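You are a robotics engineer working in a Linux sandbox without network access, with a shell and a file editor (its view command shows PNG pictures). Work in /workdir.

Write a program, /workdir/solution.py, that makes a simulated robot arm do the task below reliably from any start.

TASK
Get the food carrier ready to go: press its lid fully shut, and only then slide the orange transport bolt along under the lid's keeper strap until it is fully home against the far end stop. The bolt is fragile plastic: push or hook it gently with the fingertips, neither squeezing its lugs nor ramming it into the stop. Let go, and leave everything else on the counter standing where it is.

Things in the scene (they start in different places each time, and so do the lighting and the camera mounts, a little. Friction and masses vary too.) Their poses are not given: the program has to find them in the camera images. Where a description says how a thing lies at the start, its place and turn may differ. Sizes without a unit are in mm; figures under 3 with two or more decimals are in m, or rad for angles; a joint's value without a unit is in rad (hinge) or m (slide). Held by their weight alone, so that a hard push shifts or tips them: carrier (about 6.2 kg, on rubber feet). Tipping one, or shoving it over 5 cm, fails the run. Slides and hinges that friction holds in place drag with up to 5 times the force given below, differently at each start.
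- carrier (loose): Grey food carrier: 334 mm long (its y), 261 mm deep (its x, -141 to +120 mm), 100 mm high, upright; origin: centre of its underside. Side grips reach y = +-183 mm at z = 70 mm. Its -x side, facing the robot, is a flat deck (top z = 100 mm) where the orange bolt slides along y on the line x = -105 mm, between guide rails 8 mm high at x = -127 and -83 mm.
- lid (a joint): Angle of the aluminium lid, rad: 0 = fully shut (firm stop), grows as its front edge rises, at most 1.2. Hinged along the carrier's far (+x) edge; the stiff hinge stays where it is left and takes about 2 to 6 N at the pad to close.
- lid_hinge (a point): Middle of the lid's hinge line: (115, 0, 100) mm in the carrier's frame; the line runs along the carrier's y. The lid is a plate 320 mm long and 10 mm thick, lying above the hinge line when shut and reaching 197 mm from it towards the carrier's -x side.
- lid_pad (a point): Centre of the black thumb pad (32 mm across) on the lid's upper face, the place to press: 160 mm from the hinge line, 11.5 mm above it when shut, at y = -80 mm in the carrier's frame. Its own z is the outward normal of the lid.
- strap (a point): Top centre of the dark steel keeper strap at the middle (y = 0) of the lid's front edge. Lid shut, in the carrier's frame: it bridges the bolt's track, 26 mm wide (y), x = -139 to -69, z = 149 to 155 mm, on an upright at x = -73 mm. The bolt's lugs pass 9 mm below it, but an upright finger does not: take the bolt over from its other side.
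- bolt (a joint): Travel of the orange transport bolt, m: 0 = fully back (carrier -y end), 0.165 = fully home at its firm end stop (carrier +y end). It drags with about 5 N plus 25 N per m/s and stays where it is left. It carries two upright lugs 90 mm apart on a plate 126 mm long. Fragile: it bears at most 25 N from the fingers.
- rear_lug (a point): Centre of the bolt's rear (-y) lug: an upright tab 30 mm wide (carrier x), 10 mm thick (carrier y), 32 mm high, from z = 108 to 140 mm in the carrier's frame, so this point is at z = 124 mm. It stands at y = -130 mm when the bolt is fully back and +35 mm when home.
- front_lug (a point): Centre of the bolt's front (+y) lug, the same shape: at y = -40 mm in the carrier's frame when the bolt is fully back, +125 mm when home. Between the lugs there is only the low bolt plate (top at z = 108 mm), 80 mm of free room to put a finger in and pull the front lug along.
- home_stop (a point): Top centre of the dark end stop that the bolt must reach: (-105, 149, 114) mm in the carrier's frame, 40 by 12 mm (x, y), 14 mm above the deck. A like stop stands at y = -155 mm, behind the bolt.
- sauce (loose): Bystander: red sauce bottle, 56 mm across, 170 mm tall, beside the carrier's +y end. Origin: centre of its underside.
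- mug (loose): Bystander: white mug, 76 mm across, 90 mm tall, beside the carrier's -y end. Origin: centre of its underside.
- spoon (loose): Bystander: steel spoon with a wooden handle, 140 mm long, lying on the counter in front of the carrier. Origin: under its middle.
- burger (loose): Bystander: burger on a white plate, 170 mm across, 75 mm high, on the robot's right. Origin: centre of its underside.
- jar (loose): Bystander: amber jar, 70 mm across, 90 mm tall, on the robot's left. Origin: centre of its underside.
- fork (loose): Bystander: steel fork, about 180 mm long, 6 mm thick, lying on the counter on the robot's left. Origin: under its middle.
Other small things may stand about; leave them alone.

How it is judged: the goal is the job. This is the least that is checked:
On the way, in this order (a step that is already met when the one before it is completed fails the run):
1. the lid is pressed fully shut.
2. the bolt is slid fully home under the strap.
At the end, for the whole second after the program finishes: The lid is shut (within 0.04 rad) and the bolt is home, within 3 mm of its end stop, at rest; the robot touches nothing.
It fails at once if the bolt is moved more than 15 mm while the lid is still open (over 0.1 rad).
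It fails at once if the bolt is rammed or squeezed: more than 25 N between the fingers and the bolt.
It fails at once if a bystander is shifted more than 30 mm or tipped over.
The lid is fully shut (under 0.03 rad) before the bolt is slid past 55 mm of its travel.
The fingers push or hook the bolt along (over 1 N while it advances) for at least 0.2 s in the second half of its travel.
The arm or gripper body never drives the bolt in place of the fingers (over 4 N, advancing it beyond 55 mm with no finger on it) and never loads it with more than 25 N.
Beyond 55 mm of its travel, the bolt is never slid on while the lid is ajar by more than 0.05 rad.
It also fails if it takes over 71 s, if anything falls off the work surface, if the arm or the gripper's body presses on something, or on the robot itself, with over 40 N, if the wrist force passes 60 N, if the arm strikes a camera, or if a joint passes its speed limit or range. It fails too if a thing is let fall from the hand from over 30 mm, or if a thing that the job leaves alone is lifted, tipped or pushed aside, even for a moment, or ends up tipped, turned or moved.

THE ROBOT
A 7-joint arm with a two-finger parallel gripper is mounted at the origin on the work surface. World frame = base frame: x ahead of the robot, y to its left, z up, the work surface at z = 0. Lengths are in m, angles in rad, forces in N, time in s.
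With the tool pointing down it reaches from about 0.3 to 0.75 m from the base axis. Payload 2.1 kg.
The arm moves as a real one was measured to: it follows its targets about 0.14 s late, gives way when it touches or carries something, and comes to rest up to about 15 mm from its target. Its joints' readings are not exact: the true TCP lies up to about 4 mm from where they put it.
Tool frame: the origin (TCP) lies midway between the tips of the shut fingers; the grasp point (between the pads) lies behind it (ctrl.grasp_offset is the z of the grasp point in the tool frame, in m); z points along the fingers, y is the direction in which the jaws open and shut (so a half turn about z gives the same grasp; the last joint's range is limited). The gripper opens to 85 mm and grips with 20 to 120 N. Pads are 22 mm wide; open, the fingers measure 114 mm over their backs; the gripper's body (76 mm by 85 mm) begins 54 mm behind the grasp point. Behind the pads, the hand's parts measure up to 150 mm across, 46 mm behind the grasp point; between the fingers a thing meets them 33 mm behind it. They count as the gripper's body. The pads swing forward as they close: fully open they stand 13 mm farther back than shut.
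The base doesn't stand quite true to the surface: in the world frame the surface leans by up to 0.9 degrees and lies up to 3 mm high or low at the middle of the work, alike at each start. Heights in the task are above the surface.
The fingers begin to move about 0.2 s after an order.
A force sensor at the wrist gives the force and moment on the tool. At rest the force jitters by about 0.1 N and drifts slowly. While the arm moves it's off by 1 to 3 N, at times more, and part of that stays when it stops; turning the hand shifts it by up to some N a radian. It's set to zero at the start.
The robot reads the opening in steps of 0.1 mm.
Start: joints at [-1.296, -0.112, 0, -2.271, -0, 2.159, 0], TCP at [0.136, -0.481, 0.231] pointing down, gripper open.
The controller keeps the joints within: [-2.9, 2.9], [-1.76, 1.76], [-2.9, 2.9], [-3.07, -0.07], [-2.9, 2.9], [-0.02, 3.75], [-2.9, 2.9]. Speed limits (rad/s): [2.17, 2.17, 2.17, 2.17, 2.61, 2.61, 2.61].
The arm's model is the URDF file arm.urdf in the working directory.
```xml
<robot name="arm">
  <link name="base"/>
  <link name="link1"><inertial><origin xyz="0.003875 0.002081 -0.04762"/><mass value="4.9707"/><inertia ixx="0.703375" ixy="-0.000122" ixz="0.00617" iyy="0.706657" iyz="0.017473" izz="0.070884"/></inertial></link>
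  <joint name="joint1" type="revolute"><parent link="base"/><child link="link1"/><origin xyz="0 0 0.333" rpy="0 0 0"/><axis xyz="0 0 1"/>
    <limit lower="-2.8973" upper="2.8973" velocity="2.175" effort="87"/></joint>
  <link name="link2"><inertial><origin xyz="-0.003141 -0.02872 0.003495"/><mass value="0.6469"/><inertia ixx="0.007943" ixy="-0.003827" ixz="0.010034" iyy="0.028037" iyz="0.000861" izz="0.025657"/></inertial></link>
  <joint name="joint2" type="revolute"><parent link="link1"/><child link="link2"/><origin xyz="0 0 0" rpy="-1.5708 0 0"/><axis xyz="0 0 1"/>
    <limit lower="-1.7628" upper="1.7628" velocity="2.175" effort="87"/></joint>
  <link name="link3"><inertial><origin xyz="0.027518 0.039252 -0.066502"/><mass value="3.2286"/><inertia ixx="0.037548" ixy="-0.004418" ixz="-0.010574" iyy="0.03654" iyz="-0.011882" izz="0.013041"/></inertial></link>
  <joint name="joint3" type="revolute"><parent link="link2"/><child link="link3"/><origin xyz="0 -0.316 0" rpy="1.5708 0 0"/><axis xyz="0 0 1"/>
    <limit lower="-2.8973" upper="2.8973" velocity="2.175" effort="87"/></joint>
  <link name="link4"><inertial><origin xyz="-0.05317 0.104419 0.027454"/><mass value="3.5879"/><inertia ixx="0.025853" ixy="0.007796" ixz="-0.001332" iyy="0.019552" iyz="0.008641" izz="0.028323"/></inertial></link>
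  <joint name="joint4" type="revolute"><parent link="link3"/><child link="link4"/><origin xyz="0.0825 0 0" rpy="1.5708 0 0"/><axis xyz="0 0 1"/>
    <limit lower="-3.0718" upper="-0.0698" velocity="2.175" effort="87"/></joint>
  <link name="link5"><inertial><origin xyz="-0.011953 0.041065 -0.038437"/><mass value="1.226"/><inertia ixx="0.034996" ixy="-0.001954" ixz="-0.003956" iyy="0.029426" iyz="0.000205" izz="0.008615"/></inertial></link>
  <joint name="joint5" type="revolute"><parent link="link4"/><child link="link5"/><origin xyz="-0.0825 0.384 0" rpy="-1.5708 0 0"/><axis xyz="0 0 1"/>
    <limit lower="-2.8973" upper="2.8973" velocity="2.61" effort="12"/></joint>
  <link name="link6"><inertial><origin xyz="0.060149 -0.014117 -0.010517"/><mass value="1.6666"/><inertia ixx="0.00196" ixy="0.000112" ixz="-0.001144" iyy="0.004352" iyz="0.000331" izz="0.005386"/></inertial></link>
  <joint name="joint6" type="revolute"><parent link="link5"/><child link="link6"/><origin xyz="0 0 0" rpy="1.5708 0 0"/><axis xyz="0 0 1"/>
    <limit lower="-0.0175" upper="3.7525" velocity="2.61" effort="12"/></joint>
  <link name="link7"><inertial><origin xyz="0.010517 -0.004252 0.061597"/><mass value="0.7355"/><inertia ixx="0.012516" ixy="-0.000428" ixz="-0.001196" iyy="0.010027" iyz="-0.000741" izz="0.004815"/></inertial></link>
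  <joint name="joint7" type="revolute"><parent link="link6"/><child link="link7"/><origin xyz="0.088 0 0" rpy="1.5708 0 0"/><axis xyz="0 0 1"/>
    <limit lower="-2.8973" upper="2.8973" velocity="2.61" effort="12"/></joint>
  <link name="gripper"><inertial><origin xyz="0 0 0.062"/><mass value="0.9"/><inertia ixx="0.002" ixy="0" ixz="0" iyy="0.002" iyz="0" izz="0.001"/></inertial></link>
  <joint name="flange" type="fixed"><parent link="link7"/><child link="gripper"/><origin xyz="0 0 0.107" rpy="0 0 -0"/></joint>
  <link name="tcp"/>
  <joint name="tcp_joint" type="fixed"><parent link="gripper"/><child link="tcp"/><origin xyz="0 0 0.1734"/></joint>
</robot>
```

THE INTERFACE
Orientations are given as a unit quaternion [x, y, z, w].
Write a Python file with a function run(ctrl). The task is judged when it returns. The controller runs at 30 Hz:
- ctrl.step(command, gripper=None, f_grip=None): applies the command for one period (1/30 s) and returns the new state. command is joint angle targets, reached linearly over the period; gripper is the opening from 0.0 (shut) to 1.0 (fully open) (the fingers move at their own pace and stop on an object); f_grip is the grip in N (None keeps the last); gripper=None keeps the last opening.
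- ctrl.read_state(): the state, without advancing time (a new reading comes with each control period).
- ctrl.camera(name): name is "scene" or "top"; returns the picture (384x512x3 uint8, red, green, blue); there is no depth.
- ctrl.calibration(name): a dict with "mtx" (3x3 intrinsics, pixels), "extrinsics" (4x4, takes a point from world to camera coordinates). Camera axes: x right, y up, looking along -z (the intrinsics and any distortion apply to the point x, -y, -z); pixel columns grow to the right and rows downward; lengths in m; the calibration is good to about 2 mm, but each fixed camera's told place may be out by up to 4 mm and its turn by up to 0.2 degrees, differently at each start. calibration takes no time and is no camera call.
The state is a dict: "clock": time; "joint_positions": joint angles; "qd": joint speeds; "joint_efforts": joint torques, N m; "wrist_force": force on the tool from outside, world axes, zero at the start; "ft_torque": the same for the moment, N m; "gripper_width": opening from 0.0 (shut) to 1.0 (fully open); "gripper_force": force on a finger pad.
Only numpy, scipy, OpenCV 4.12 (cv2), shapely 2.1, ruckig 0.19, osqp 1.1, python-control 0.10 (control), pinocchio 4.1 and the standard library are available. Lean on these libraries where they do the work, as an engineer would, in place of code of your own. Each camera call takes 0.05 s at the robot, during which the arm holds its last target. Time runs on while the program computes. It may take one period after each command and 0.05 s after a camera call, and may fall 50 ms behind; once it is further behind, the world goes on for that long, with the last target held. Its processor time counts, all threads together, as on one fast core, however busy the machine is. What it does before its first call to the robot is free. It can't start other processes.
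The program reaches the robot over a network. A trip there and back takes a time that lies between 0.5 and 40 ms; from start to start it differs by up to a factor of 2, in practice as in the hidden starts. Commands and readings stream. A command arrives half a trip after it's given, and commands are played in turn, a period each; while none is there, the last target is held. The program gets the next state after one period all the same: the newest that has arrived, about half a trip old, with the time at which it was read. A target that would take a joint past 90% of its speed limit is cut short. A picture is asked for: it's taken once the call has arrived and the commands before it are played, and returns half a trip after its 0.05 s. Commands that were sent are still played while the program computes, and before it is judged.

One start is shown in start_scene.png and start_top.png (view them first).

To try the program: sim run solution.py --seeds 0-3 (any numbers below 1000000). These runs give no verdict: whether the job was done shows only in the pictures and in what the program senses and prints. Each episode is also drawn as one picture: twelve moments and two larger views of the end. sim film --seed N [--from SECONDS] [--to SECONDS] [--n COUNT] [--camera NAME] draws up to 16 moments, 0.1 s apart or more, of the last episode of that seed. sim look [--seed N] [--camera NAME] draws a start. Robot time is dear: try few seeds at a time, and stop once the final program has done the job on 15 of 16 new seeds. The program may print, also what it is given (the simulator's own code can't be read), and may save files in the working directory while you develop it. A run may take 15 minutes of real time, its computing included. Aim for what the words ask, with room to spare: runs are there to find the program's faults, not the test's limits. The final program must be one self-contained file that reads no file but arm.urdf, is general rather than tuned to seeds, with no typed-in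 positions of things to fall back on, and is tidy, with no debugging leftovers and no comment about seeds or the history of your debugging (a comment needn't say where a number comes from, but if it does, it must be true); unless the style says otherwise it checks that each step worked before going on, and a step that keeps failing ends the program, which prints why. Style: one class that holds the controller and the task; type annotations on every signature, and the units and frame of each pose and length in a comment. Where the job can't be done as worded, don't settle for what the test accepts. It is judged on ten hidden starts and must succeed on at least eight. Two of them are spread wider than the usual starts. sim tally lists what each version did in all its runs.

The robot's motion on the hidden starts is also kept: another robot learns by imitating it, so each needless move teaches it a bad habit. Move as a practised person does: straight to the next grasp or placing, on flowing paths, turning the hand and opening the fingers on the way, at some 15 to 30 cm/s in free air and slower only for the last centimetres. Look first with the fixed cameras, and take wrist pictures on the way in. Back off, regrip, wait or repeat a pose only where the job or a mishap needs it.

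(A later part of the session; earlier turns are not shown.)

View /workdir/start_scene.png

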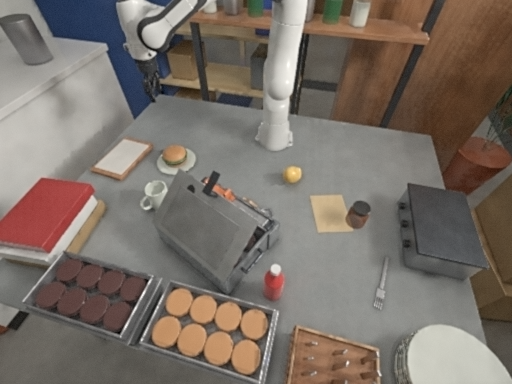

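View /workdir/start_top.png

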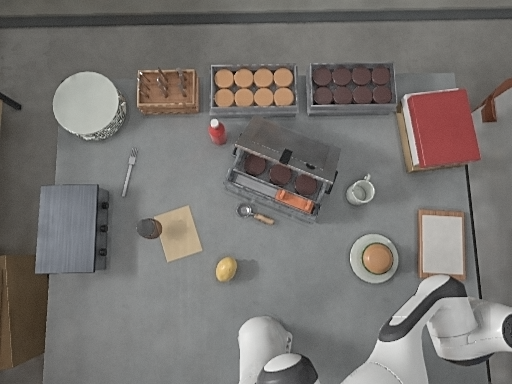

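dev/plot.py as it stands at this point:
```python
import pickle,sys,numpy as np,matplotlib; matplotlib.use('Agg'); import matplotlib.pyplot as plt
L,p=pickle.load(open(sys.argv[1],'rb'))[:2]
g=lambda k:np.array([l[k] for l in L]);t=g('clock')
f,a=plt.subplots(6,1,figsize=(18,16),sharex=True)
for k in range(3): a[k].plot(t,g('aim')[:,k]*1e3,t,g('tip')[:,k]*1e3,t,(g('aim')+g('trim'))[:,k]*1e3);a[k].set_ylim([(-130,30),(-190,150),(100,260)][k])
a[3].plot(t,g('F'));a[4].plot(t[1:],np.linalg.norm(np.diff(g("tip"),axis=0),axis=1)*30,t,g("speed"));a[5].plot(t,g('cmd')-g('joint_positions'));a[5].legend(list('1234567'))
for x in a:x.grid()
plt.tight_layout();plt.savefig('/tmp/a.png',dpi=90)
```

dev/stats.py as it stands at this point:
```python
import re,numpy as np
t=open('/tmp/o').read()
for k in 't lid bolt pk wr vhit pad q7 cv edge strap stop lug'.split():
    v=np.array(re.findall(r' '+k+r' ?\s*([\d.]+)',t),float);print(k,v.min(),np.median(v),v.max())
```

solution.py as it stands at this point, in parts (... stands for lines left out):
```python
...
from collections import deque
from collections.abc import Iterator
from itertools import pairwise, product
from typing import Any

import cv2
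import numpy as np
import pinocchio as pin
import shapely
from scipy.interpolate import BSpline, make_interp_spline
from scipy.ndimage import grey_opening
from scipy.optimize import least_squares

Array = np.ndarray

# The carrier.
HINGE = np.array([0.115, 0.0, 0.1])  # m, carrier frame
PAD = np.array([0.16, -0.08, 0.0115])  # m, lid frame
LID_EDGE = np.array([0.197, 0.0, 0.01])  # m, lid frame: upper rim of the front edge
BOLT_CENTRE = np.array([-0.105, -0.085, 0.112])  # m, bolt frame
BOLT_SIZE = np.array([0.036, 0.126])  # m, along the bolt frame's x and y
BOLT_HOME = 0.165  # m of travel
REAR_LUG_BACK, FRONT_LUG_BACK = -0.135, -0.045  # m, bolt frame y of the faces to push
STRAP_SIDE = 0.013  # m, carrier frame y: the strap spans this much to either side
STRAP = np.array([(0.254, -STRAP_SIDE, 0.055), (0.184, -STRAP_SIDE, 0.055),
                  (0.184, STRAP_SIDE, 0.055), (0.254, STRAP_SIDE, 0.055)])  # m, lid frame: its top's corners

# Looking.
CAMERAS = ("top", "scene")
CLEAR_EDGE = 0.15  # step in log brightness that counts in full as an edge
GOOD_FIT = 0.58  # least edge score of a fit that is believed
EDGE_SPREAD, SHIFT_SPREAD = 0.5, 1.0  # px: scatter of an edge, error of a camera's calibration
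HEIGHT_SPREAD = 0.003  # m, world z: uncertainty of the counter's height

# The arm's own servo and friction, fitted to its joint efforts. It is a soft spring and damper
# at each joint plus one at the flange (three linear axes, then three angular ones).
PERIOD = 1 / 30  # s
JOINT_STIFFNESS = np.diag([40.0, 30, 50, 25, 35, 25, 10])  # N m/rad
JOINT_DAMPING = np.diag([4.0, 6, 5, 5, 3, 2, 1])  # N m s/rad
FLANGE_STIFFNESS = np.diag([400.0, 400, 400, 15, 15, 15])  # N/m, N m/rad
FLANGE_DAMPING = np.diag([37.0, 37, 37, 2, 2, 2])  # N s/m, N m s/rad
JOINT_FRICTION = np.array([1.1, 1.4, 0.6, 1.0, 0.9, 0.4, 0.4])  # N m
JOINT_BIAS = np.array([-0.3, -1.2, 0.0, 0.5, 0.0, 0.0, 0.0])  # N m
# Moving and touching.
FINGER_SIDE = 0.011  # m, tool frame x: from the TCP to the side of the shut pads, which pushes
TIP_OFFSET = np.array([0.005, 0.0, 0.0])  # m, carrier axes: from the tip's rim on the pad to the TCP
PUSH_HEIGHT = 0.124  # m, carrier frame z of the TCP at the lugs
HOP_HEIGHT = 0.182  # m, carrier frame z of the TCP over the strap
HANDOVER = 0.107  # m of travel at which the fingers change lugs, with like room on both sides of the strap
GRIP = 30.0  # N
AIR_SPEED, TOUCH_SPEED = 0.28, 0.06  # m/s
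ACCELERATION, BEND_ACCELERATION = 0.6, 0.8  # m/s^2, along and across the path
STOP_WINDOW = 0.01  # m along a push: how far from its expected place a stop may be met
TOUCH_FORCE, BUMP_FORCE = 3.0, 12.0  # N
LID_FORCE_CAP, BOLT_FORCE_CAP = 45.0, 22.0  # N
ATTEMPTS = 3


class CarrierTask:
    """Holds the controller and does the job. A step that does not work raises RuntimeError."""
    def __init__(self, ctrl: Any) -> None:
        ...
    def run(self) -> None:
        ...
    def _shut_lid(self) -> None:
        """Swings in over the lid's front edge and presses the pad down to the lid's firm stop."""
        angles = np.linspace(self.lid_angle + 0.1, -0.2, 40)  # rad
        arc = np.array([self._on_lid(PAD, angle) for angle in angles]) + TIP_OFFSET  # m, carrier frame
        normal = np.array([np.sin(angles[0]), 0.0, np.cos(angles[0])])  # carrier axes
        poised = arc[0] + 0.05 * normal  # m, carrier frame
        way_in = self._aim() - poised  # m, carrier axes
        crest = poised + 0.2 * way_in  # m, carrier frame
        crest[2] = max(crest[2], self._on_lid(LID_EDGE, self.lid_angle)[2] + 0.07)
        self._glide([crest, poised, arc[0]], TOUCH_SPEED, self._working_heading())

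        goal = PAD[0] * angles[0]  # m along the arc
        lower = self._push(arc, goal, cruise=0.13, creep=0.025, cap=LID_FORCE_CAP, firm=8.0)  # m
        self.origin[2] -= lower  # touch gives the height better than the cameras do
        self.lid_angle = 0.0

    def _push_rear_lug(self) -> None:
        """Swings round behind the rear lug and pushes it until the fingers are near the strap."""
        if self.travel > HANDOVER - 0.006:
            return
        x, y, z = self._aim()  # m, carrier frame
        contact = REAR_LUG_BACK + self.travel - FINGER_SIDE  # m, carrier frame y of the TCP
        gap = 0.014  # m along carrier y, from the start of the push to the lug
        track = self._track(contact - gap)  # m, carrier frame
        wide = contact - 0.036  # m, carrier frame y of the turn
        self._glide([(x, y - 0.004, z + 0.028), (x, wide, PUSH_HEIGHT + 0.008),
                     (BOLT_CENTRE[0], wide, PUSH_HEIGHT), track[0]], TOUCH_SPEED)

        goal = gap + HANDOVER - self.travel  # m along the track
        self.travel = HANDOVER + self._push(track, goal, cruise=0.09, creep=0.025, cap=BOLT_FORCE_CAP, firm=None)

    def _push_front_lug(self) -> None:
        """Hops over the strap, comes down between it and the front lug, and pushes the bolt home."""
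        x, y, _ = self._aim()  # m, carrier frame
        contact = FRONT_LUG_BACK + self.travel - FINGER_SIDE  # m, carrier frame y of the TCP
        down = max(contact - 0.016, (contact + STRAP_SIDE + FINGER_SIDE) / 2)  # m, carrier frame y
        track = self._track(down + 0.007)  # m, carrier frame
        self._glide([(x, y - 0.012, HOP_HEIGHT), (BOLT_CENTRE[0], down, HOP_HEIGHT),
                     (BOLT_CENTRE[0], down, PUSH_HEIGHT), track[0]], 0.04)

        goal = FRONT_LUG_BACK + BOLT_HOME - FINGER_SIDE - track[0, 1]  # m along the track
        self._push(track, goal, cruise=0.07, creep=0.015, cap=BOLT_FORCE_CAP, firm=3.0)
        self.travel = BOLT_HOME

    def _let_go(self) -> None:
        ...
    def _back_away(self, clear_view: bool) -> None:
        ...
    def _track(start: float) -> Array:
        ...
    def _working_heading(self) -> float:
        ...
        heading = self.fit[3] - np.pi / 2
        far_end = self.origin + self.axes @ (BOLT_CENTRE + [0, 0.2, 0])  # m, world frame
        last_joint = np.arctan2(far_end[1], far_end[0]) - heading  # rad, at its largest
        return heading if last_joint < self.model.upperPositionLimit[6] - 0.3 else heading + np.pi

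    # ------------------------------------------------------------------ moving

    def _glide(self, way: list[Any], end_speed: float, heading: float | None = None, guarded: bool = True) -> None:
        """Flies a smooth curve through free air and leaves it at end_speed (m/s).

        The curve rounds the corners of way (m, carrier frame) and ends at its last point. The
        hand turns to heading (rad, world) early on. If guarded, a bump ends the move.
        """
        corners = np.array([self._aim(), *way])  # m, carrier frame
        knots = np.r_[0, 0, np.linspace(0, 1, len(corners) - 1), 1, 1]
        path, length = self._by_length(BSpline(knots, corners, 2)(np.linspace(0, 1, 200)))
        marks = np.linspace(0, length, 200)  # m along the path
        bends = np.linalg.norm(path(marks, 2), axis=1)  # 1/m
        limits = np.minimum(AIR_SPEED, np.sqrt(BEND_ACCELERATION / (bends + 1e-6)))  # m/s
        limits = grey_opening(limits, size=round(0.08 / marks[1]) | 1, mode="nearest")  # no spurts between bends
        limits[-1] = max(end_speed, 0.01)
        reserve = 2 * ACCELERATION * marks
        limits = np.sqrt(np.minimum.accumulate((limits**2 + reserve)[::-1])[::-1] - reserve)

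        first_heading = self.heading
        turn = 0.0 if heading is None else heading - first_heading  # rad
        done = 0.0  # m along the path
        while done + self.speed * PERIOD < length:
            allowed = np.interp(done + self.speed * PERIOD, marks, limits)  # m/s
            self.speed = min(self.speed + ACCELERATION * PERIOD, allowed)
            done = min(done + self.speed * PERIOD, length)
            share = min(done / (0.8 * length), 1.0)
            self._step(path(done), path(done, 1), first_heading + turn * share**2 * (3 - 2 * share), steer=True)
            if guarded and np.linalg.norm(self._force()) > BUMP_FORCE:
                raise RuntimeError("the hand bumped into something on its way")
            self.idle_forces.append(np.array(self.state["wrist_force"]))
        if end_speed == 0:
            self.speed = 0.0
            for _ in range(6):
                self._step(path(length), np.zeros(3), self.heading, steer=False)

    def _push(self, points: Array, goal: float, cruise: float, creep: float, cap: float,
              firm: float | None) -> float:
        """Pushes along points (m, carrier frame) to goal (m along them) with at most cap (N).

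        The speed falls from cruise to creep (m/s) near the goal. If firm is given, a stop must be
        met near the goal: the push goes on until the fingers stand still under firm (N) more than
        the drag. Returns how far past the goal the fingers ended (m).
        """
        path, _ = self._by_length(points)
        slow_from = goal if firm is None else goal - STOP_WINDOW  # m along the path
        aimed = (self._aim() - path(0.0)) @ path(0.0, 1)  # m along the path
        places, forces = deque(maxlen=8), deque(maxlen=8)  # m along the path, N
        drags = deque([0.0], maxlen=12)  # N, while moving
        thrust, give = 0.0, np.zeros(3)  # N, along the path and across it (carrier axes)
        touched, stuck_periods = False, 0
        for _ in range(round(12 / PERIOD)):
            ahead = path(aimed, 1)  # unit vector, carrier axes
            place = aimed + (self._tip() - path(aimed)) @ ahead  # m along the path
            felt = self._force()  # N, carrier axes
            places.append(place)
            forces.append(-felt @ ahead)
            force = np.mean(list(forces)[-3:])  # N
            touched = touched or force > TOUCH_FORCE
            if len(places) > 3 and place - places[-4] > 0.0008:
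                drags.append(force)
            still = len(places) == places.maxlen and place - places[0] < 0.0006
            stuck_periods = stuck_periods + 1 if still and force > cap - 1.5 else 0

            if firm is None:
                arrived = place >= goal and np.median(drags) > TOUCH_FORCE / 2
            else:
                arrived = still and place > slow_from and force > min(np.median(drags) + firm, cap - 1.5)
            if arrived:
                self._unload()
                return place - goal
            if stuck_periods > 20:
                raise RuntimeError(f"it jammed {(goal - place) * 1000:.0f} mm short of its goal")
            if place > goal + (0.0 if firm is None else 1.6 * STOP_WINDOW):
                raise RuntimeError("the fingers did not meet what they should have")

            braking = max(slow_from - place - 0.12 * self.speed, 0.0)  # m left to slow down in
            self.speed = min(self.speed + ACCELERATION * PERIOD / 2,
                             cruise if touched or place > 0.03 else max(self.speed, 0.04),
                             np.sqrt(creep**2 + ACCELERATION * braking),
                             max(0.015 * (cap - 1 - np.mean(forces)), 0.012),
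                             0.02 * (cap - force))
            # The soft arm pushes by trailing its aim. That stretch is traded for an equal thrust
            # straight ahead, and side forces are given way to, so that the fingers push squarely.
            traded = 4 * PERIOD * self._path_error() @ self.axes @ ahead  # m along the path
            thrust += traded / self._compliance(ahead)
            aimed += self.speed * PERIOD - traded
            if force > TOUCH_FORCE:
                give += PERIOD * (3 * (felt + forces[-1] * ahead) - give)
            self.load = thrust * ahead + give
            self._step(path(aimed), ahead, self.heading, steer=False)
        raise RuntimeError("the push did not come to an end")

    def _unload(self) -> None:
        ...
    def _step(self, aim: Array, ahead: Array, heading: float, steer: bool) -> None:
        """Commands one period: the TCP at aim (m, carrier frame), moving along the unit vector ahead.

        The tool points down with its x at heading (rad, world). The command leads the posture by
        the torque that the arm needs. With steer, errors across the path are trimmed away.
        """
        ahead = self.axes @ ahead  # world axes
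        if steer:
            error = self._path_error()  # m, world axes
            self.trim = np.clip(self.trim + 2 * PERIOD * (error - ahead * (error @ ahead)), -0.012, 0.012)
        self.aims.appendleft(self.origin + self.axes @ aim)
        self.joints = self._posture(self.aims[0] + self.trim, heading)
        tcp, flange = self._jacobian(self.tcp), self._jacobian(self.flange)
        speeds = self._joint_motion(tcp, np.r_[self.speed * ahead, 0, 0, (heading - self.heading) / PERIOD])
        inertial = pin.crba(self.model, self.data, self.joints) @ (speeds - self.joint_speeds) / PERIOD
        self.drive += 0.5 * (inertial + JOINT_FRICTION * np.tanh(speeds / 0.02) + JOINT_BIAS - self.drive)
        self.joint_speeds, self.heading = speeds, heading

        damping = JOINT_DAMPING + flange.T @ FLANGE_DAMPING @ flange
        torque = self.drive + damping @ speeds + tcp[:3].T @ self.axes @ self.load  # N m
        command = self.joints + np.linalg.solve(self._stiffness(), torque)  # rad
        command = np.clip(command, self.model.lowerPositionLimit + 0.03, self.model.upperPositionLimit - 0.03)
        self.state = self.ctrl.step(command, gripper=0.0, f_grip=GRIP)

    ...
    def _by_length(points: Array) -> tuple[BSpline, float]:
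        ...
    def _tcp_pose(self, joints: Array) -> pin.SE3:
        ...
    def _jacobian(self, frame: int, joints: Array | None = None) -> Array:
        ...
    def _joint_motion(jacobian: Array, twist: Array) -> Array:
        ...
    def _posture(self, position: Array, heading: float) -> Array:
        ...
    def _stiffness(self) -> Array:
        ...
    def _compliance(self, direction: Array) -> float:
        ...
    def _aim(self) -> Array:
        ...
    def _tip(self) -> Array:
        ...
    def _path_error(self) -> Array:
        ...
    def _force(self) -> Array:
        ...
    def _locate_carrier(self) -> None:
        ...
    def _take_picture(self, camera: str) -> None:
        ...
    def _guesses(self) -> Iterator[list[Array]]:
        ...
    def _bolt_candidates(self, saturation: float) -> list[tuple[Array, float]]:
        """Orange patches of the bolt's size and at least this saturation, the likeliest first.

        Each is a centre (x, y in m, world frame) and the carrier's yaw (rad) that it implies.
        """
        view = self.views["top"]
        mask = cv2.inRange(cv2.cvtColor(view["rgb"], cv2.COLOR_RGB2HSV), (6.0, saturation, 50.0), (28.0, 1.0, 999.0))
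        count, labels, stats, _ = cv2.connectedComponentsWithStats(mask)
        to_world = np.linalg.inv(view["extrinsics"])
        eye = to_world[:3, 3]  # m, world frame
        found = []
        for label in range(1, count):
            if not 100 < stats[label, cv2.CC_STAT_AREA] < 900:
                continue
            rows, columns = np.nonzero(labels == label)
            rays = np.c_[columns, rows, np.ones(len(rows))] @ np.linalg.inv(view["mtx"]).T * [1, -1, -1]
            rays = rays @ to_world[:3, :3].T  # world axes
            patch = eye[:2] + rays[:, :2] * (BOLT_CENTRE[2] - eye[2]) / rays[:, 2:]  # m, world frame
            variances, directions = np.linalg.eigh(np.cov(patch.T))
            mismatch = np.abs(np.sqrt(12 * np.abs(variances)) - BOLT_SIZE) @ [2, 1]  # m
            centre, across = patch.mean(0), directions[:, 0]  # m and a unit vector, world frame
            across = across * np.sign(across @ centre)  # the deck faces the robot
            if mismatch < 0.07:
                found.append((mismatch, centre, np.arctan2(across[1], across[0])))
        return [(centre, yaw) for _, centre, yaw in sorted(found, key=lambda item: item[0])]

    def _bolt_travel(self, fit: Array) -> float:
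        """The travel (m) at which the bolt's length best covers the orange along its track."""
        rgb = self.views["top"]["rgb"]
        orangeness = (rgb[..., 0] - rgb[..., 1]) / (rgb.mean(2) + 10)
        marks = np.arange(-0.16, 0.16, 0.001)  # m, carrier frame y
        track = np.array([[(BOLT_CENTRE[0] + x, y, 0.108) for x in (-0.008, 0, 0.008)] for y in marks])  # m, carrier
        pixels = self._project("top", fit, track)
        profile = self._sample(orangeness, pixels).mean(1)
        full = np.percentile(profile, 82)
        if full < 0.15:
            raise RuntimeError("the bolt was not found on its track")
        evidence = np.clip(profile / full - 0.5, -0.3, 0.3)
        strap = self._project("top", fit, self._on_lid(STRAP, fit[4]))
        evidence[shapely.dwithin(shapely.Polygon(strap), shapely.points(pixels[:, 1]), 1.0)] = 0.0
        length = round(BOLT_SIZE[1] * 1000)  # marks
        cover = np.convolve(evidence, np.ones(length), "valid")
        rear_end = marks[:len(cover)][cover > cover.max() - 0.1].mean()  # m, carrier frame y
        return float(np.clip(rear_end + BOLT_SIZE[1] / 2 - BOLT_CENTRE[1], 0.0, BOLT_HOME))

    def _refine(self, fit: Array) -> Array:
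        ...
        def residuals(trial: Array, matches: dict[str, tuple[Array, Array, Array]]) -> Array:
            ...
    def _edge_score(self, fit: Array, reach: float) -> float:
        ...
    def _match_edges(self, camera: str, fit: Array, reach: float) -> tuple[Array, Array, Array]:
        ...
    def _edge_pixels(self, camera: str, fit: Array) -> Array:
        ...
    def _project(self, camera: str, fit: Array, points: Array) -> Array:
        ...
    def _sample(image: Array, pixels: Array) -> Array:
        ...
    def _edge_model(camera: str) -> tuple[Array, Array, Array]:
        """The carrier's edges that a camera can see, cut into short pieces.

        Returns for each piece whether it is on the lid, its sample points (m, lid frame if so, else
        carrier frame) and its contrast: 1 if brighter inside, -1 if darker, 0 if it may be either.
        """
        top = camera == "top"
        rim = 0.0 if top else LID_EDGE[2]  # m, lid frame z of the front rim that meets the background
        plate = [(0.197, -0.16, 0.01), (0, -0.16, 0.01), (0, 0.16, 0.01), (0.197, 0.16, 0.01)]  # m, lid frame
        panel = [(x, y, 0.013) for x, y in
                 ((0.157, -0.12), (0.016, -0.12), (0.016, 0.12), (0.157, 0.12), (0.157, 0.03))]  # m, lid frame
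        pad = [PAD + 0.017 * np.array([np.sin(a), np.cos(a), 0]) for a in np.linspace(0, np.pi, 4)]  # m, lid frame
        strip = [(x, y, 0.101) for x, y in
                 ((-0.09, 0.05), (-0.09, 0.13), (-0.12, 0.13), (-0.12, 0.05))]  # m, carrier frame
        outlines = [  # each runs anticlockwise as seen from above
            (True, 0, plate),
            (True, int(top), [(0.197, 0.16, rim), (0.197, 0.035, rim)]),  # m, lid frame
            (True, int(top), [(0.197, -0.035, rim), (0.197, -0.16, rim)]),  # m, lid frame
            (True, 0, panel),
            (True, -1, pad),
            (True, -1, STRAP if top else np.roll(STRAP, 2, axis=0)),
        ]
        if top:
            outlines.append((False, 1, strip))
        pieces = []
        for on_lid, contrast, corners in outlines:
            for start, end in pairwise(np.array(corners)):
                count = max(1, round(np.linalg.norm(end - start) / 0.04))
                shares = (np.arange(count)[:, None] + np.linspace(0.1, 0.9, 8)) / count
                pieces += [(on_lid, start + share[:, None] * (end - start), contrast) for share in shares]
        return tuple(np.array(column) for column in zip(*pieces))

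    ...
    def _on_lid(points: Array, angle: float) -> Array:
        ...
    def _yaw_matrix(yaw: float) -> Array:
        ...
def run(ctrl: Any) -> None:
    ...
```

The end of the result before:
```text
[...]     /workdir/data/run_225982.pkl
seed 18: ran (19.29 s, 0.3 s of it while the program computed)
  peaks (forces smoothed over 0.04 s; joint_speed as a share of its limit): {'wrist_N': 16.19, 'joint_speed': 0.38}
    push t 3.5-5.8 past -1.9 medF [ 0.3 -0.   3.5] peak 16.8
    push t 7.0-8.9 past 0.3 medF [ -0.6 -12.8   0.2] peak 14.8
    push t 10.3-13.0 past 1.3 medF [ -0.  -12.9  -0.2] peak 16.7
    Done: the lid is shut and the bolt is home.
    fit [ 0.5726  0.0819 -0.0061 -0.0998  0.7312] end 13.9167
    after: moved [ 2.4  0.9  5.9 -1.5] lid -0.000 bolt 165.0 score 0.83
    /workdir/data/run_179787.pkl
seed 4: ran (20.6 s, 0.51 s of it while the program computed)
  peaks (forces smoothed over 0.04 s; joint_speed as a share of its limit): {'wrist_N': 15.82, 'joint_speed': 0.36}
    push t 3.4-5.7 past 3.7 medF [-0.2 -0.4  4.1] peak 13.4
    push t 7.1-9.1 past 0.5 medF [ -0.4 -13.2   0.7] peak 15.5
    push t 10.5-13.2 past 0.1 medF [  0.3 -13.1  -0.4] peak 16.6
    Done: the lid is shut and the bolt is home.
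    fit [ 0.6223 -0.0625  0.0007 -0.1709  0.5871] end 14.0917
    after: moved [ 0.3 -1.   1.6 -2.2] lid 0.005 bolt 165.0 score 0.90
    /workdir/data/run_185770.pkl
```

```bash
cd /workdir; python - <<'E'
import pickle,numpy as np
np.set_printoptions(precision=1,suppress=True,linewidth=220)
for f,t0,b,past in(('68668',7.0,27.5,-.1),('129732',6.4,0,-6),('213487',6.8,28.5,1.6),('225982',7.3,1.5,.7),('179787',7.,16,1.3),('185770',7.1,10,.1)):
    L=pickle.load(open(f'data/run_{f}.pkl','rb'))[0];L=[l for l in L if l['clock']>t0]
    y=np.array([l['tip'][1]*1e3+146-b for l in L]);F=-np.array([l['F'][1] for l in L]);i=np.argmax(np.convolve(F,np.ones(3)/3)[:len(F)]>3)
    print(f,'final',past,'y',y[i-3:i+9],'\n      F',F[i-3:i+9])
E
python dev/plot.py data/run_129732.pkl
```

View /tmp/a.png

```text
68668 final -0.1 y [-3.7 -1.7  0.4  0.5  0.5  0.5  0.6  0.7  0.7  0.9  1.4  2.3] 
      F [-1.6 -1.6  6.6  5.4  4.5  6.3  8.8 10.2 11.1 11.5 12.  12. ]
129732 final -6 y [-4.3 -2.5 -1.4 -1.5 -1.5 -1.4 -1.3 -1.2 -1.1 -0.6  0.2  1.4] 
      F [-0.8 -0.6  7.2  5.   5.4  7.4  9.5 11.2 11.7 11.8 12.4 12.6]
213487 final 1.6 y [-0.9  1.2  2.6  2.6  2.6  2.7  2.8  3.   3.6  4.6  6.   7.6] 
      F [-1.3  0.4  8.3  6.1  5.9  8.2  9.6 10.  10.1 10.4 10.9 11.4]
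225982 final 0.7 y [-0.9  1.1  3.2  3.8  3.8  3.8  3.9  4.   4.   4.4  5.1  6.2] 
      F [-0.3 -0.2  3.5  8.5  5.5  7.8 10.1 11.4 12.2 12.6 12.9 13. ]
179787 final 1.3 y [-3.5 -1.3  1.   2.8  2.9  2.9  3.   3.1  3.1  3.2  3.6  4.4] 
      F [-1.1  0.3 -0.4  9.3  5.9  6.5  9.1  9.9 11.2 12.1 13.  13. ]
185770 final 0.1 y [-0.4  1.3  1.7  1.7  1.8  1.8  1.9  2.   2.   2.2  2.6  3.3] 
      F [-0.3  0.2  5.4  4.6  5.7  7.   9.1 10.5 12.4 12.2 12.1 12.8]
```

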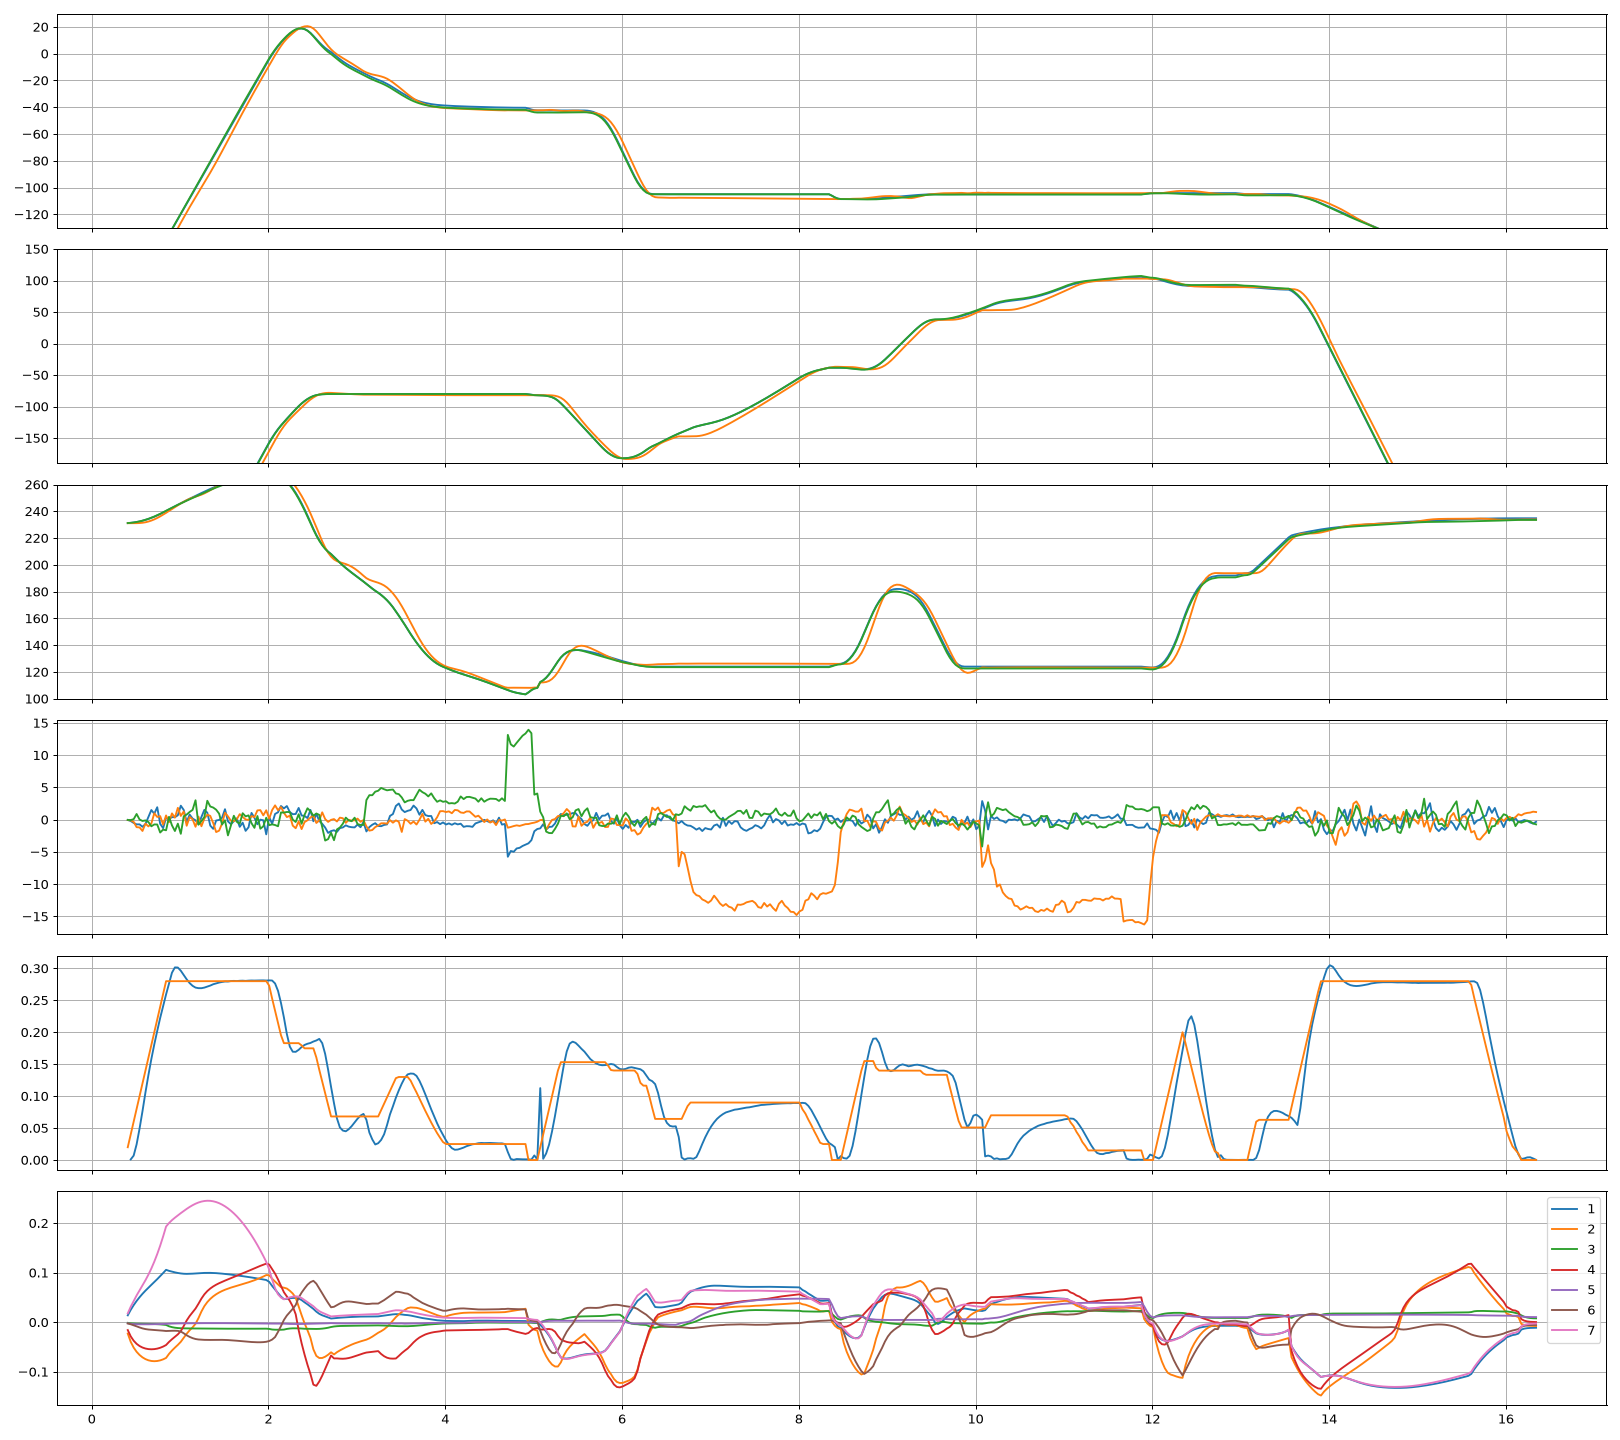

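```bash
cd /workdir; export OMP_NUM_THREADS=1; python - <<'E'
t=open('solution.py').read()
def rep(a,b):
    global t
    assert t.count(a)==1,a
    t=t.replace(a,b)
rep("STOP_WINDOW = 0.01 ","STOP_WINDOW = 0.012 ")
rep("1.6 * STOP_WINDOW","1.5 * STOP_WINDOW")
rep("""# The arm's own servo and friction, fitted to its joint efforts. It is a soft spring and damper
# at each joint plus one at the flange (three linear axes, then three angular ones).""","""# A model of the arm's own servo and friction: a soft spring and damper at each joint, plus one
# at the flange (three linear axes, then three angular ones).""")
rep('''        angles = np.linspace(self.lid_angle + 0.1, -0.2, 40)  # rad
''','''        angles = np.linspace(self.lid_angle + 0.09, -0.2, 40)  # rad, from clear of the lid to beyond shut
''')
rep("            self.trim = np.clip(self.trim + 2 * PERIOD * (error - ahead * (error @ ahead)), -0.012, 0.012)\n","            across = error - ahead * (error @ ahead)  # m, world axes\n            self.trim = np.clip(self.trim + 2 * PERIOD * across, -TRIM_LIMIT, TRIM_LIMIT)\n")
rep("TOUCH_FORCE, BUMP_FORCE","TRIM_LIMIT = 0.012  # m along each world axis\nTOUCH_FORCE, BUMP_FORCE")
rep('''            if len(places) > 3 and place - places[-4] > 0.0008:
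                drags.append(force)
            still = len(places) == places.maxlen and place - places[0] < 0.0006
''','''            if len(places) > 3 and place - places[-4] > 0.0008:  # m along the path
                drags.append(force)
            still = len(places) == places.maxlen and place - places[0] < 0.0006  # m along the path
''')
rep('''            self.speed = min(self.speed + ACCELERATION * PERIOD / 2,
                             cruise if touched or place > 0.03 else max(self.speed, 0.04),
                             np.sqrt(creep**2 + ACCELERATION * braking),
                             max(0.015 * (cap - 1 - np.mean(forces)), 0.012),
                             0.02 * (cap - force))
''','''            self.speed = min(  # m/s
                self.speed + ACCELERATION * PERIOD / 2,
                cruise if touched or place > 0.03 else max(self.speed, LANDING_SPEED),  # meet it gently
                np.sqrt(creep**2 + ACCELERATION * braking),
                max(0.015 * (cap - 1 - np.mean(forces)), 0.012),  # slower against a heavy drag
                0.02 * (cap - force))  # stand or retreat at the cap
''')
rep("track[0]], 0.04)","track[0]], LANDING_SPEED)")
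rep("AIR_SPEED, TOUCH_SPEED = 0.28, 0.06  # m/s","AIR_SPEED, TOUCH_SPEED, LANDING_SPEED = 0.28, 0.06, 0.04  # m/s")
rep("if self.travel > HANDOVER - 0.006:","if self.travel > HANDOVER - 0.006:  # m of travel: there is room behind the front lug already")
rep("def _glide(self, way: list[Any], end_speed: float, heading: float | None = None, guarded: bool = True) -> None:","def _glide(self, way: list[ArrayLike], end_speed: float, heading: float | None = None,\n               guarded: bool = True) -> None:")
rep("import shapely\n","import shapely\nfrom numpy.typing import ArrayLike\n")
rep("reserve = 2 * ACCELERATION * marks\n","reserve = 2 * ACCELERATION * marks  # (m/s)^2, to brake in time for what lies ahead\n")
rep("# m, carrier\n","# m, carrier frame\n")
rep("""        track = np.array([[(BOLT_CENTRE[0] + x, y, 0.108) for x in (-0.008, 0, 0.008)] for y in marks])""","""        lanes = BOLT_CENTRE[0] + np.array([-0.008, 0, 0.008])  # m, carrier frame x
        track = np.array([[(x, y, 0.108) for x in lanes] for y in marks])""")
rep("""        mask = cv2.inRange(cv2.cvtColor(view["rgb"], cv2.COLOR_RGB2HSV), (6.0""","""        hsv = cv2.cvtColor(view["rgb"], cv2.COLOR_RGB2HSV)  # hue in degrees
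        mask = cv2.inRange(hsv, (6.0""")
rep("""self._on_lid(STRAP, fit[4]))\n""","""self._on_lid(STRAP, fit[4]))  # px: it may hide part of the track\n""")
rep("pixels = self._project(\"top\", fit, track)\n","pixels = self._project(\"top\", fit, track)  # px\n")
rep("count = max(1, round(np.linalg.norm(end - start) / 0.04))","count = max(1, round(np.linalg.norm(end - start) / 0.04))  # pieces of about 0.04 m")
rep("self.origin[2] -= lower  # touch","self.origin[2] -= lower  # m, world z: touch")
rep("firm=8.0)  # m\n","firm=8.0)  # m, downwards\n")
open('solution.py','w').write(t)
E
awk 'length>120' solution.py; sed -n 1,290p solution.py; python dev/model.py 0 120 > /tmp/o; grep -v ' ok$' /tmp/o; python dev/stats.py
cat solution.py dev/wrap.txt > dev/mishap.py; cat >> dev/mishap.py <<'E'
_old=_Logged._step
def _faulty(self,*a,**k):
    _old(self,*a,**k); n=getattr(self,'n',0); p=self._tip()
    if (n==0 and self.load.any() and p[2]<.15) or (n==1 and self.lid_angle==0 and self.load[1]>3 and p[0]<-.09 and p[1]>-.08):
        self.n=n+1; raise RuntimeError('injected')
_Logged._step=_faulty
E
sim run dev/mishap.py --seeds 7
```

```text
"""Presses a food carrier's lid shut, then slides its transport bolt home under the keeper strap.

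An edge model of the carrier is fitted to both fixed cameras. The shut fingers then press the
lid's pad along its arc, push the bolt's rear lug up to the strap, hop over the strap and push
the front lug to the end stop. Both stops are confirmed by touch.

Frames:
  world    the robot's base frame
  carrier  origin under its centre, x towards the hinge, y along the bolt's travel, z up
  lid      origin mid-hinge, x towards the lid's front edge, y as the carrier's, z its outward normal
  bolt     the carrier frame, carried along by the bolt's travel
"""

from collections import deque
from collections.abc import Iterator
from itertools import pairwise, product
from typing import Any

import cv2
import numpy as np
import pinocchio as pin
import shapely
from numpy.typing import ArrayLike
from scipy.interpolate import BSpline, make_interp_spline
from scipy.ndimage import grey_opening
from scipy.optimize import least_squares

Array = np.ndarray

# The carrier.
HINGE = np.array([0.115, 0.0, 0.1])  # m, carrier frame
PAD = np.array([0.16, -0.08, 0.0115])  # m, lid frame
LID_EDGE = np.array([0.197, 0.0, 0.01])  # m, lid frame: upper rim of the front edge
BOLT_CENTRE = np.array([-0.105, -0.085, 0.112])  # m, bolt frame
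BOLT_SIZE = np.array([0.036, 0.126])  # m, along the bolt frame's x and y
BOLT_HOME = 0.165  # m of travel
REAR_LUG_BACK, FRONT_LUG_BACK = -0.135, -0.045  # m, bolt frame y of the faces to push
STRAP_SIDE = 0.013  # m, carrier frame y: the strap spans this much to either side
STRAP = np.array([(0.254, -STRAP_SIDE, 0.055), (0.184, -STRAP_SIDE, 0.055),
                  (0.184, STRAP_SIDE, 0.055), (0.254, STRAP_SIDE, 0.055)])  # m, lid frame: its top's corners

# Looking.
CAMERAS = ("top", "scene")
CLEAR_EDGE = 0.15  # step in log brightness that counts in full as an edge
GOOD_FIT = 0.58  # least edge score of a fit that is believed
EDGE_SPREAD, SHIFT_SPREAD = 0.5, 1.0  # px: scatter of an edge, error of a camera's calibration
HEIGHT_SPREAD = 0.003  # m, world z: uncertainty of the counter's height

# A model of the arm's own servo and friction: a soft spring and damper at each joint, plus one
# at the flange (three linear axes, then three angular ones).
PERIOD = 1 / 30  # s
JOINT_STIFFNESS = np.diag([40.0, 30, 50, 25, 35, 25, 10])  # N m/rad
JOINT_DAMPING = np.diag([4.0, 6, 5, 5, 3, 2, 1])  # N m s/rad
FLANGE_STIFFNESS = np.diag([400.0, 400, 400, 15, 15, 15])  # N/m, N m/rad
FLANGE_DAMPING = np.diag([37.0, 37, 37, 2, 2, 2])  # N s/m, N m s/rad
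JOINT_FRICTION = np.array([1.1, 1.4, 0.6, 1.0, 0.9, 0.4, 0.4])  # N m
JOINT_BIAS = np.array([-0.3, -1.2, 0.0, 0.5, 0.0, 0.0, 0.0])  # N m

# Moving and touching.
FINGER_SIDE = 0.011  # m, tool frame x: from the TCP to the side of the shut pads, which pushes
TIP_OFFSET = np.array([0.005, 0.0, 0.0])  # m, carrier axes: from the tip's rim on the pad to the TCP
PUSH_HEIGHT = 0.124  # m, carrier frame z of the TCP at the lugs
HOP_HEIGHT = 0.182  # m, carrier frame z of the TCP over the strap
HANDOVER = 0.107  # m of travel at which the fingers change lugs, with like room on both sides of the strap
GRIP = 30.0  # N
AIR_SPEED, TOUCH_SPEED, LANDING_SPEED = 0.28, 0.06, 0.04  # m/s
ACCELERATION, BEND_ACCELERATION = 0.6, 0.8  # m/s^2, along and across the path
STOP_WINDOW = 0.012  # m along a push: how far from its expected place a stop may be met
TRIM_LIMIT = 0.012  # m along each world axis
TOUCH_FORCE, BUMP_FORCE = 3.0, 12.0  # N
LID_FORCE_CAP, BOLT_FORCE_CAP = 45.0, 22.0  # N
ATTEMPTS = 3


class CarrierTask:
    """Holds the controller and does the job. A step that does not work raises RuntimeError."""

    def __init__(self, ctrl: Any) -> None:
        self.ctrl = ctrl
        self.model = pin.buildModelFromUrdf("arm.urdf")
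        self.data = self.model.createData()
        self.tcp, self.flange = self.model.getFrameId("tcp"), self.model.getFrameId("gripper")
        self.edges = {camera: self._edge_model(camera) for camera in CAMERAS}
        self.views: dict[str, dict[str, Array]] = {}

        self.fit: Array | None = None  # latest result of _locate_carrier
        self.origin = np.zeros(3)  # m, world frame: the carrier's origin
        self.axes = np.eye(3)  # rotation from carrier to world axes
        self.lid_angle = 0.0  # rad
        self.travel = 0.0  # m along carrier y: the bolt's travel

        self.state = ctrl.read_state()
        self.joints = np.array(self.state["joint_positions"])  # rad: the posture aimed at
        self.joint_speeds = np.zeros(7)  # rad/s, as aimed at
        start = self._tcp_pose(self.joints)  # m, world frame
        self.lookout = start.translation.copy()  # m, world frame: TCP out of the cameras' way
        self.aims = deque([self.lookout] * 3, maxlen=3)  # m, world frame: latest TCP aims, newest first
        self.heading = np.arctan2(start.rotation[1, 0], start.rotation[0, 0])  # rad, world: tool x
        self.speed = 0.0  # m/s along the path
        self.drive = np.zeros(7)  # N m: smoothed torque against inertia and friction
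        self.trim = np.zeros(3)  # m, world axes: learnt offset that keeps the TCP on its path
        self.load = np.zeros(3)  # N, carrier axes: force that the fingers are made to exert
        self.idle_forces = deque([np.array(self.state["wrist_force"])], maxlen=15)  # N, world axes

    # ------------------------------------------------------------------ the job

    def run(self) -> None:
        """Does the job; after a mishap, looks again and goes on from what it sees."""
        steps = {
            "looking": self._locate_carrier,
            "shutting the lid": self._shut_lid,
            "pushing the rear lug": self._push_rear_lug,
            "pushing the front lug": self._push_front_lug,
            "letting go": self._let_go,
        }
        for attempt in range(1, ATTEMPTS + 1):
            for name, step in steps.items():
                try:
                    step()
                except RuntimeError as mishap:
                    print(f"Attempt {attempt} failed while {name}: {mishap}.")
                    self._back_away(clear_view=attempt < ATTEMPTS)
                    break
            else:
                print("Done: the lid is shut and the bolt is home.")
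                return
        print(f"Giving up after {ATTEMPTS} attempts; the job is not done.")

    def _shut_lid(self) -> None:
        """Swings in over the lid's front edge and presses the pad down to the lid's firm stop."""
        angles = np.linspace(self.lid_angle + 0.09, -0.2, 40)  # rad, from clear of the lid to beyond shut
        arc = np.array([self._on_lid(PAD, angle) for angle in angles]) + TIP_OFFSET  # m, carrier frame
        normal = np.array([np.sin(angles[0]), 0.0, np.cos(angles[0])])  # carrier axes
        poised = arc[0] + 0.05 * normal  # m, carrier frame
        way_in = self._aim() - poised  # m, carrier axes
        crest = poised + 0.2 * way_in  # m, carrier frame
        crest[2] = max(crest[2], self._on_lid(LID_EDGE, self.lid_angle)[2] + 0.07)
        self._glide([crest, poised, arc[0]], TOUCH_SPEED, self._working_heading())

        goal = PAD[0] * angles[0]  # m along the arc
        lower = self._push(arc, goal, cruise=0.13, creep=0.025, cap=LID_FORCE_CAP, firm=8.0)  # m, downwards
        self.origin[2] -= lower  # m, world z: touch gives the height better than the cameras do
        self.lid_angle = 0.0

    def _push_rear_lug(self) -> None:
        """Swings round behind the rear lug and pushes it until the fingers are near the strap."""
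        if self.travel > HANDOVER - 0.006:  # m of travel: there is room behind the front lug already
            return
        x, y, z = self._aim()  # m, carrier frame
        contact = REAR_LUG_BACK + self.travel - FINGER_SIDE  # m, carrier frame y of the TCP
        gap = 0.014  # m along carrier y, from the start of the push to the lug
        track = self._track(contact - gap)  # m, carrier frame
        wide = contact - 0.036  # m, carrier frame y of the turn
        self._glide([(x, y - 0.004, z + 0.028), (x, wide, PUSH_HEIGHT + 0.008),
                     (BOLT_CENTRE[0], wide, PUSH_HEIGHT), track[0]], TOUCH_SPEED)

        goal = gap + HANDOVER - self.travel  # m along the track
        self.travel = HANDOVER + self._push(track, goal, cruise=0.09, creep=0.025, cap=BOLT_FORCE_CAP, firm=None)

    def _push_front_lug(self) -> None:
        """Hops over the strap, comes down between it and the front lug, and pushes the bolt home."""
        x, y, _ = self._aim()  # m, carrier frame
        contact = FRONT_LUG_BACK + self.travel - FINGER_SIDE  # m, carrier frame y of the TCP
        down = max(contact - 0.016, (contact + STRAP_SIDE + FINGER_SIDE) / 2)  # m, carrier frame y
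        track = self._track(down + 0.007)  # m, carrier frame
        self._glide([(x, y - 0.012, HOP_HEIGHT), (BOLT_CENTRE[0], down, HOP_HEIGHT),
                     (BOLT_CENTRE[0], down, PUSH_HEIGHT), track[0]], LANDING_SPEED)

        goal = FRONT_LUG_BACK + BOLT_HOME - FINGER_SIDE - track[0, 1]  # m along the track
        self._push(track, goal, cruise=0.07, creep=0.015, cap=BOLT_FORCE_CAP, firm=3.0)
        self.travel = BOLT_HOME

    def _let_go(self) -> None:
        """Draws the fingers back from the lug and up, clear of the carrier."""
        x, y, z = self._aim()  # m, carrier frame
        self._glide([(x, y - 0.012, z + 0.008), (x, y - 0.012, HOP_HEIGHT + 0.01)], 0.0)

    def _back_away(self, clear_view: bool) -> None:
        """Rises clear of the carrier and, if asked to, gives the cameras a free view of it."""
        if self.fit is None:
            return
        self._unload()
        x, y, z = self._aim()  # m, carrier frame
        top = max(z + 0.03, self._on_lid(LID_EDGE, self.lid_angle)[2] + 0.12)  # m, carrier frame z
        way = [(x, y - 0.004, (z + top) / 2), (x, y - 0.004, top)]  # m, carrier frame
        if clear_view:
            way.append((self.lookout - self.origin) @ self.axes)
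        self._glide(way, 0.0, guarded=False)

    @staticmethod
    def _track(start: float) -> Array:
        """The TCP's line along the bolt's track (m, carrier frame) from y = start (m) on."""
        return np.linspace((BOLT_CENTRE[0], start, PUSH_HEIGHT), (BOLT_CENTRE[0], start + 0.2, PUSH_HEIGHT), 5)

    def _working_heading(self) -> float:
        """World heading (rad) of tool x along the track, whichever way round the last joint allows."""
        heading = self.fit[3] - np.pi / 2
        far_end = self.origin + self.axes @ (BOLT_CENTRE + [0, 0.2, 0])  # m, world frame
        last_joint = np.arctan2(far_end[1], far_end[0]) - heading  # rad, at its largest
        return heading if last_joint < self.model.upperPositionLimit[6] - 0.3 else heading + np.pi

    # ------------------------------------------------------------------ moving

    def _glide(self, way: list[ArrayLike], end_speed: float, heading: float | None = None,
               guarded: bool = True) -> None:
        """Flies a smooth curve through free air and leaves it at end_speed (m/s).

        The curve rounds the corners of way (m, carrier frame) and ends at its last point. The
        hand turns to heading (rad, world) early on. If guarded, a bump ends the move.
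        """
        corners = np.array([self._aim(), *way])  # m, carrier frame
        knots = np.r_[0, 0, np.linspace(0, 1, len(corners) - 1), 1, 1]
        path, length = self._by_length(BSpline(knots, corners, 2)(np.linspace(0, 1, 200)))
        marks = np.linspace(0, length, 200)  # m along the path
        bends = np.linalg.norm(path(marks, 2), axis=1)  # 1/m
        limits = np.minimum(AIR_SPEED, np.sqrt(BEND_ACCELERATION / (bends + 1e-6)))  # m/s
        limits = grey_opening(limits, size=round(0.08 / marks[1]) | 1, mode="nearest")  # no spurts between bends
        limits[-1] = max(end_speed, 0.01)
        reserve = 2 * ACCELERATION * marks  # (m/s)^2, to brake in time for what lies ahead
        limits = np.sqrt(np.minimum.accumulate((limits**2 + reserve)[::-1])[::-1] - reserve)

        first_heading = self.heading
        turn = 0.0 if heading is None else heading - first_heading  # rad
        done = 0.0  # m along the path
        while done + self.speed * PERIOD < length:
            allowed = np.interp(done + self.speed * PERIOD, marks, limits)  # m/s
            self.speed = min(self.speed + ACCELERATION * PERIOD, allowed)
            done = min(done + self.speed * PERIOD, length)
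            share = min(done / (0.8 * length), 1.0)
            self._step(path(done), path(done, 1), first_heading + turn * share**2 * (3 - 2 * share), steer=True)
            if guarded and np.linalg.norm(self._force()) > BUMP_FORCE:
                raise RuntimeError("the hand bumped into something on its way")
            self.idle_forces.append(np.array(self.state["wrist_force"]))
        if end_speed == 0:
            self.speed = 0.0
            for _ in range(6):
                self._step(path(length), np.zeros(3), self.heading, steer=False)

    def _push(self, points: Array, goal: float, cruise: float, creep: float, cap: float,
              firm: float | None) -> float:
        """Pushes along points (m, carrier frame) to goal (m along them) with at most cap (N).

        The speed falls from cruise to creep (m/s) near the goal. If firm is given, a stop must be
        met near the goal: the push goes on until the fingers stand still under firm (N) more than
        the drag. Returns how far past the goal the fingers ended (m).
        """
        path, _ = self._by_length(points)
        slow_from = goal if firm is None else goal - STOP_WINDOW  # m along the path
        aimed = (self._aim() - path(0.0)) @ path(0.0, 1)  # m along the path
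        places, forces = deque(maxlen=8), deque(maxlen=8)  # m along the path, N
        drags = deque([0.0], maxlen=12)  # N, while moving
        thrust, give = 0.0, np.zeros(3)  # N, along the path and across it (carrier axes)
        touched, stuck_periods = False, 0
        for _ in range(round(12 / PERIOD)):
            ahead = path(aimed, 1)  # unit vector, carrier axes
            place = aimed + (self._tip() - path(aimed)) @ ahead  # m along the path
            felt = self._force()  # N, carrier axes
            places.append(place)
            forces.append(-felt @ ahead)
            force = np.mean(list(forces)[-3:])  # N
            touched = touched or force > TOUCH_FORCE
            if len(places) > 3 and place - places[-4] > 0.0008:  # m along the path
                drags.append(force)
            still = len(places) == places.maxlen and place - places[0] < 0.0006  # m along the path
            stuck_periods = stuck_periods + 1 if still and force > cap - 1.5 else 0

            if firm is None:
                arrived = place >= goal and np.median(drags) > TOUCH_FORCE / 2
            else:
                arrived = still and place > slow_from and force > min(np.median(drags) + firm, cap - 1.5)
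            if arrived:
                self._unload()
                return place - goal
            if stuck_periods > 20:
                raise RuntimeError(f"it jammed {(goal - place) * 1000:.0f} mm short of its goal")
            if place > goal + (0.0 if firm is None else 1.5 * STOP_WINDOW):
                raise RuntimeError("the fingers did not meet what they should have")

            braking = max(slow_from - place - 0.12 * self.speed, 0.0)  # m left to slow down in
            self.speed = min(  # m/s
                self.speed + ACCELERATION * PERIOD / 2,
                cruise if touched or place > 0.03 else max(self.speed, LANDING_SPEED),  # meet it gently
                np.sqrt(creep**2 + ACCELERATION * braking),
                max(0.015 * (cap - 1 - np.mean(forces)), 0.012),  # slower against a heavy drag
                0.02 * (cap - force))  # stand or retreat at the cap
            # The soft arm pushes by trailing its aim. That stretch is traded for an equal thrust
            # straight ahead, and side forces are given way to, so that the fingers push squarely.
            traded = 4 * PERIOD * self._path_error() @ self.axes @ ahead  # m along the path
            thrust += traded / self._compliance(ahead)
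            aimed += self.speed * PERIOD - traded
t 12.4 13.9 21.0
lid 0.0 0.0 0.0
bolt 165.0 165.0 165.0
pk 7.6 15.15 22.4
wr 13.0 27.0 41.0
vhit 12.0 15.0 20.0
pad 1.0 5.0 11.0
q7 0.91 1.99 2.58
cv 0.43 0.64 0.87
edge 33.0 56.0 83.0
strap 6.0 11.0 14.0
stop 6.0 9.0 12.0
lug 1.0 3.0 6.0
seed 7: ran (36.06 s, 0.28 s of it while the program computed)
  peaks (forces smoothed over 0.04 s; joint_speed as a share of its limit): {'wrist_N': 14.57, 'joint_speed': 0.47}
  printed:
    Attempt 1 failed while shutting the lid: injected.
    push t 10.7-12.6 past 6.7 medF [-0.5  0.1  3.6] peak 18.9
    Attempt 2 failed while pushing the rear lug: injected.
    push t 21.4-22.7 past 7.9 medF [-3.4 -3.3  9. ] peak 11.9
    push t 24.0-25.3 past 0.4 medF [ 0.2 -9.8 -0.1] peak 11.9
    push t 26.7-29.5 past 2.7 medF [-0.2 -9.8  0.1] peak 13.1
    Done: the lid is shut and the bolt is home.
    fit [ 0.5767  0.0664  0.004  -0.4433  0.0036] end 30.4417
    after: moved [ 1.3 -0.2 -0.1 -0.1] lid -0.003 bolt 165.0 score 0.89
    /workdir/data/run_166663.pkl
seed 7 drawn, picture: /workdir/pics/film_36_7.png
1 run
```

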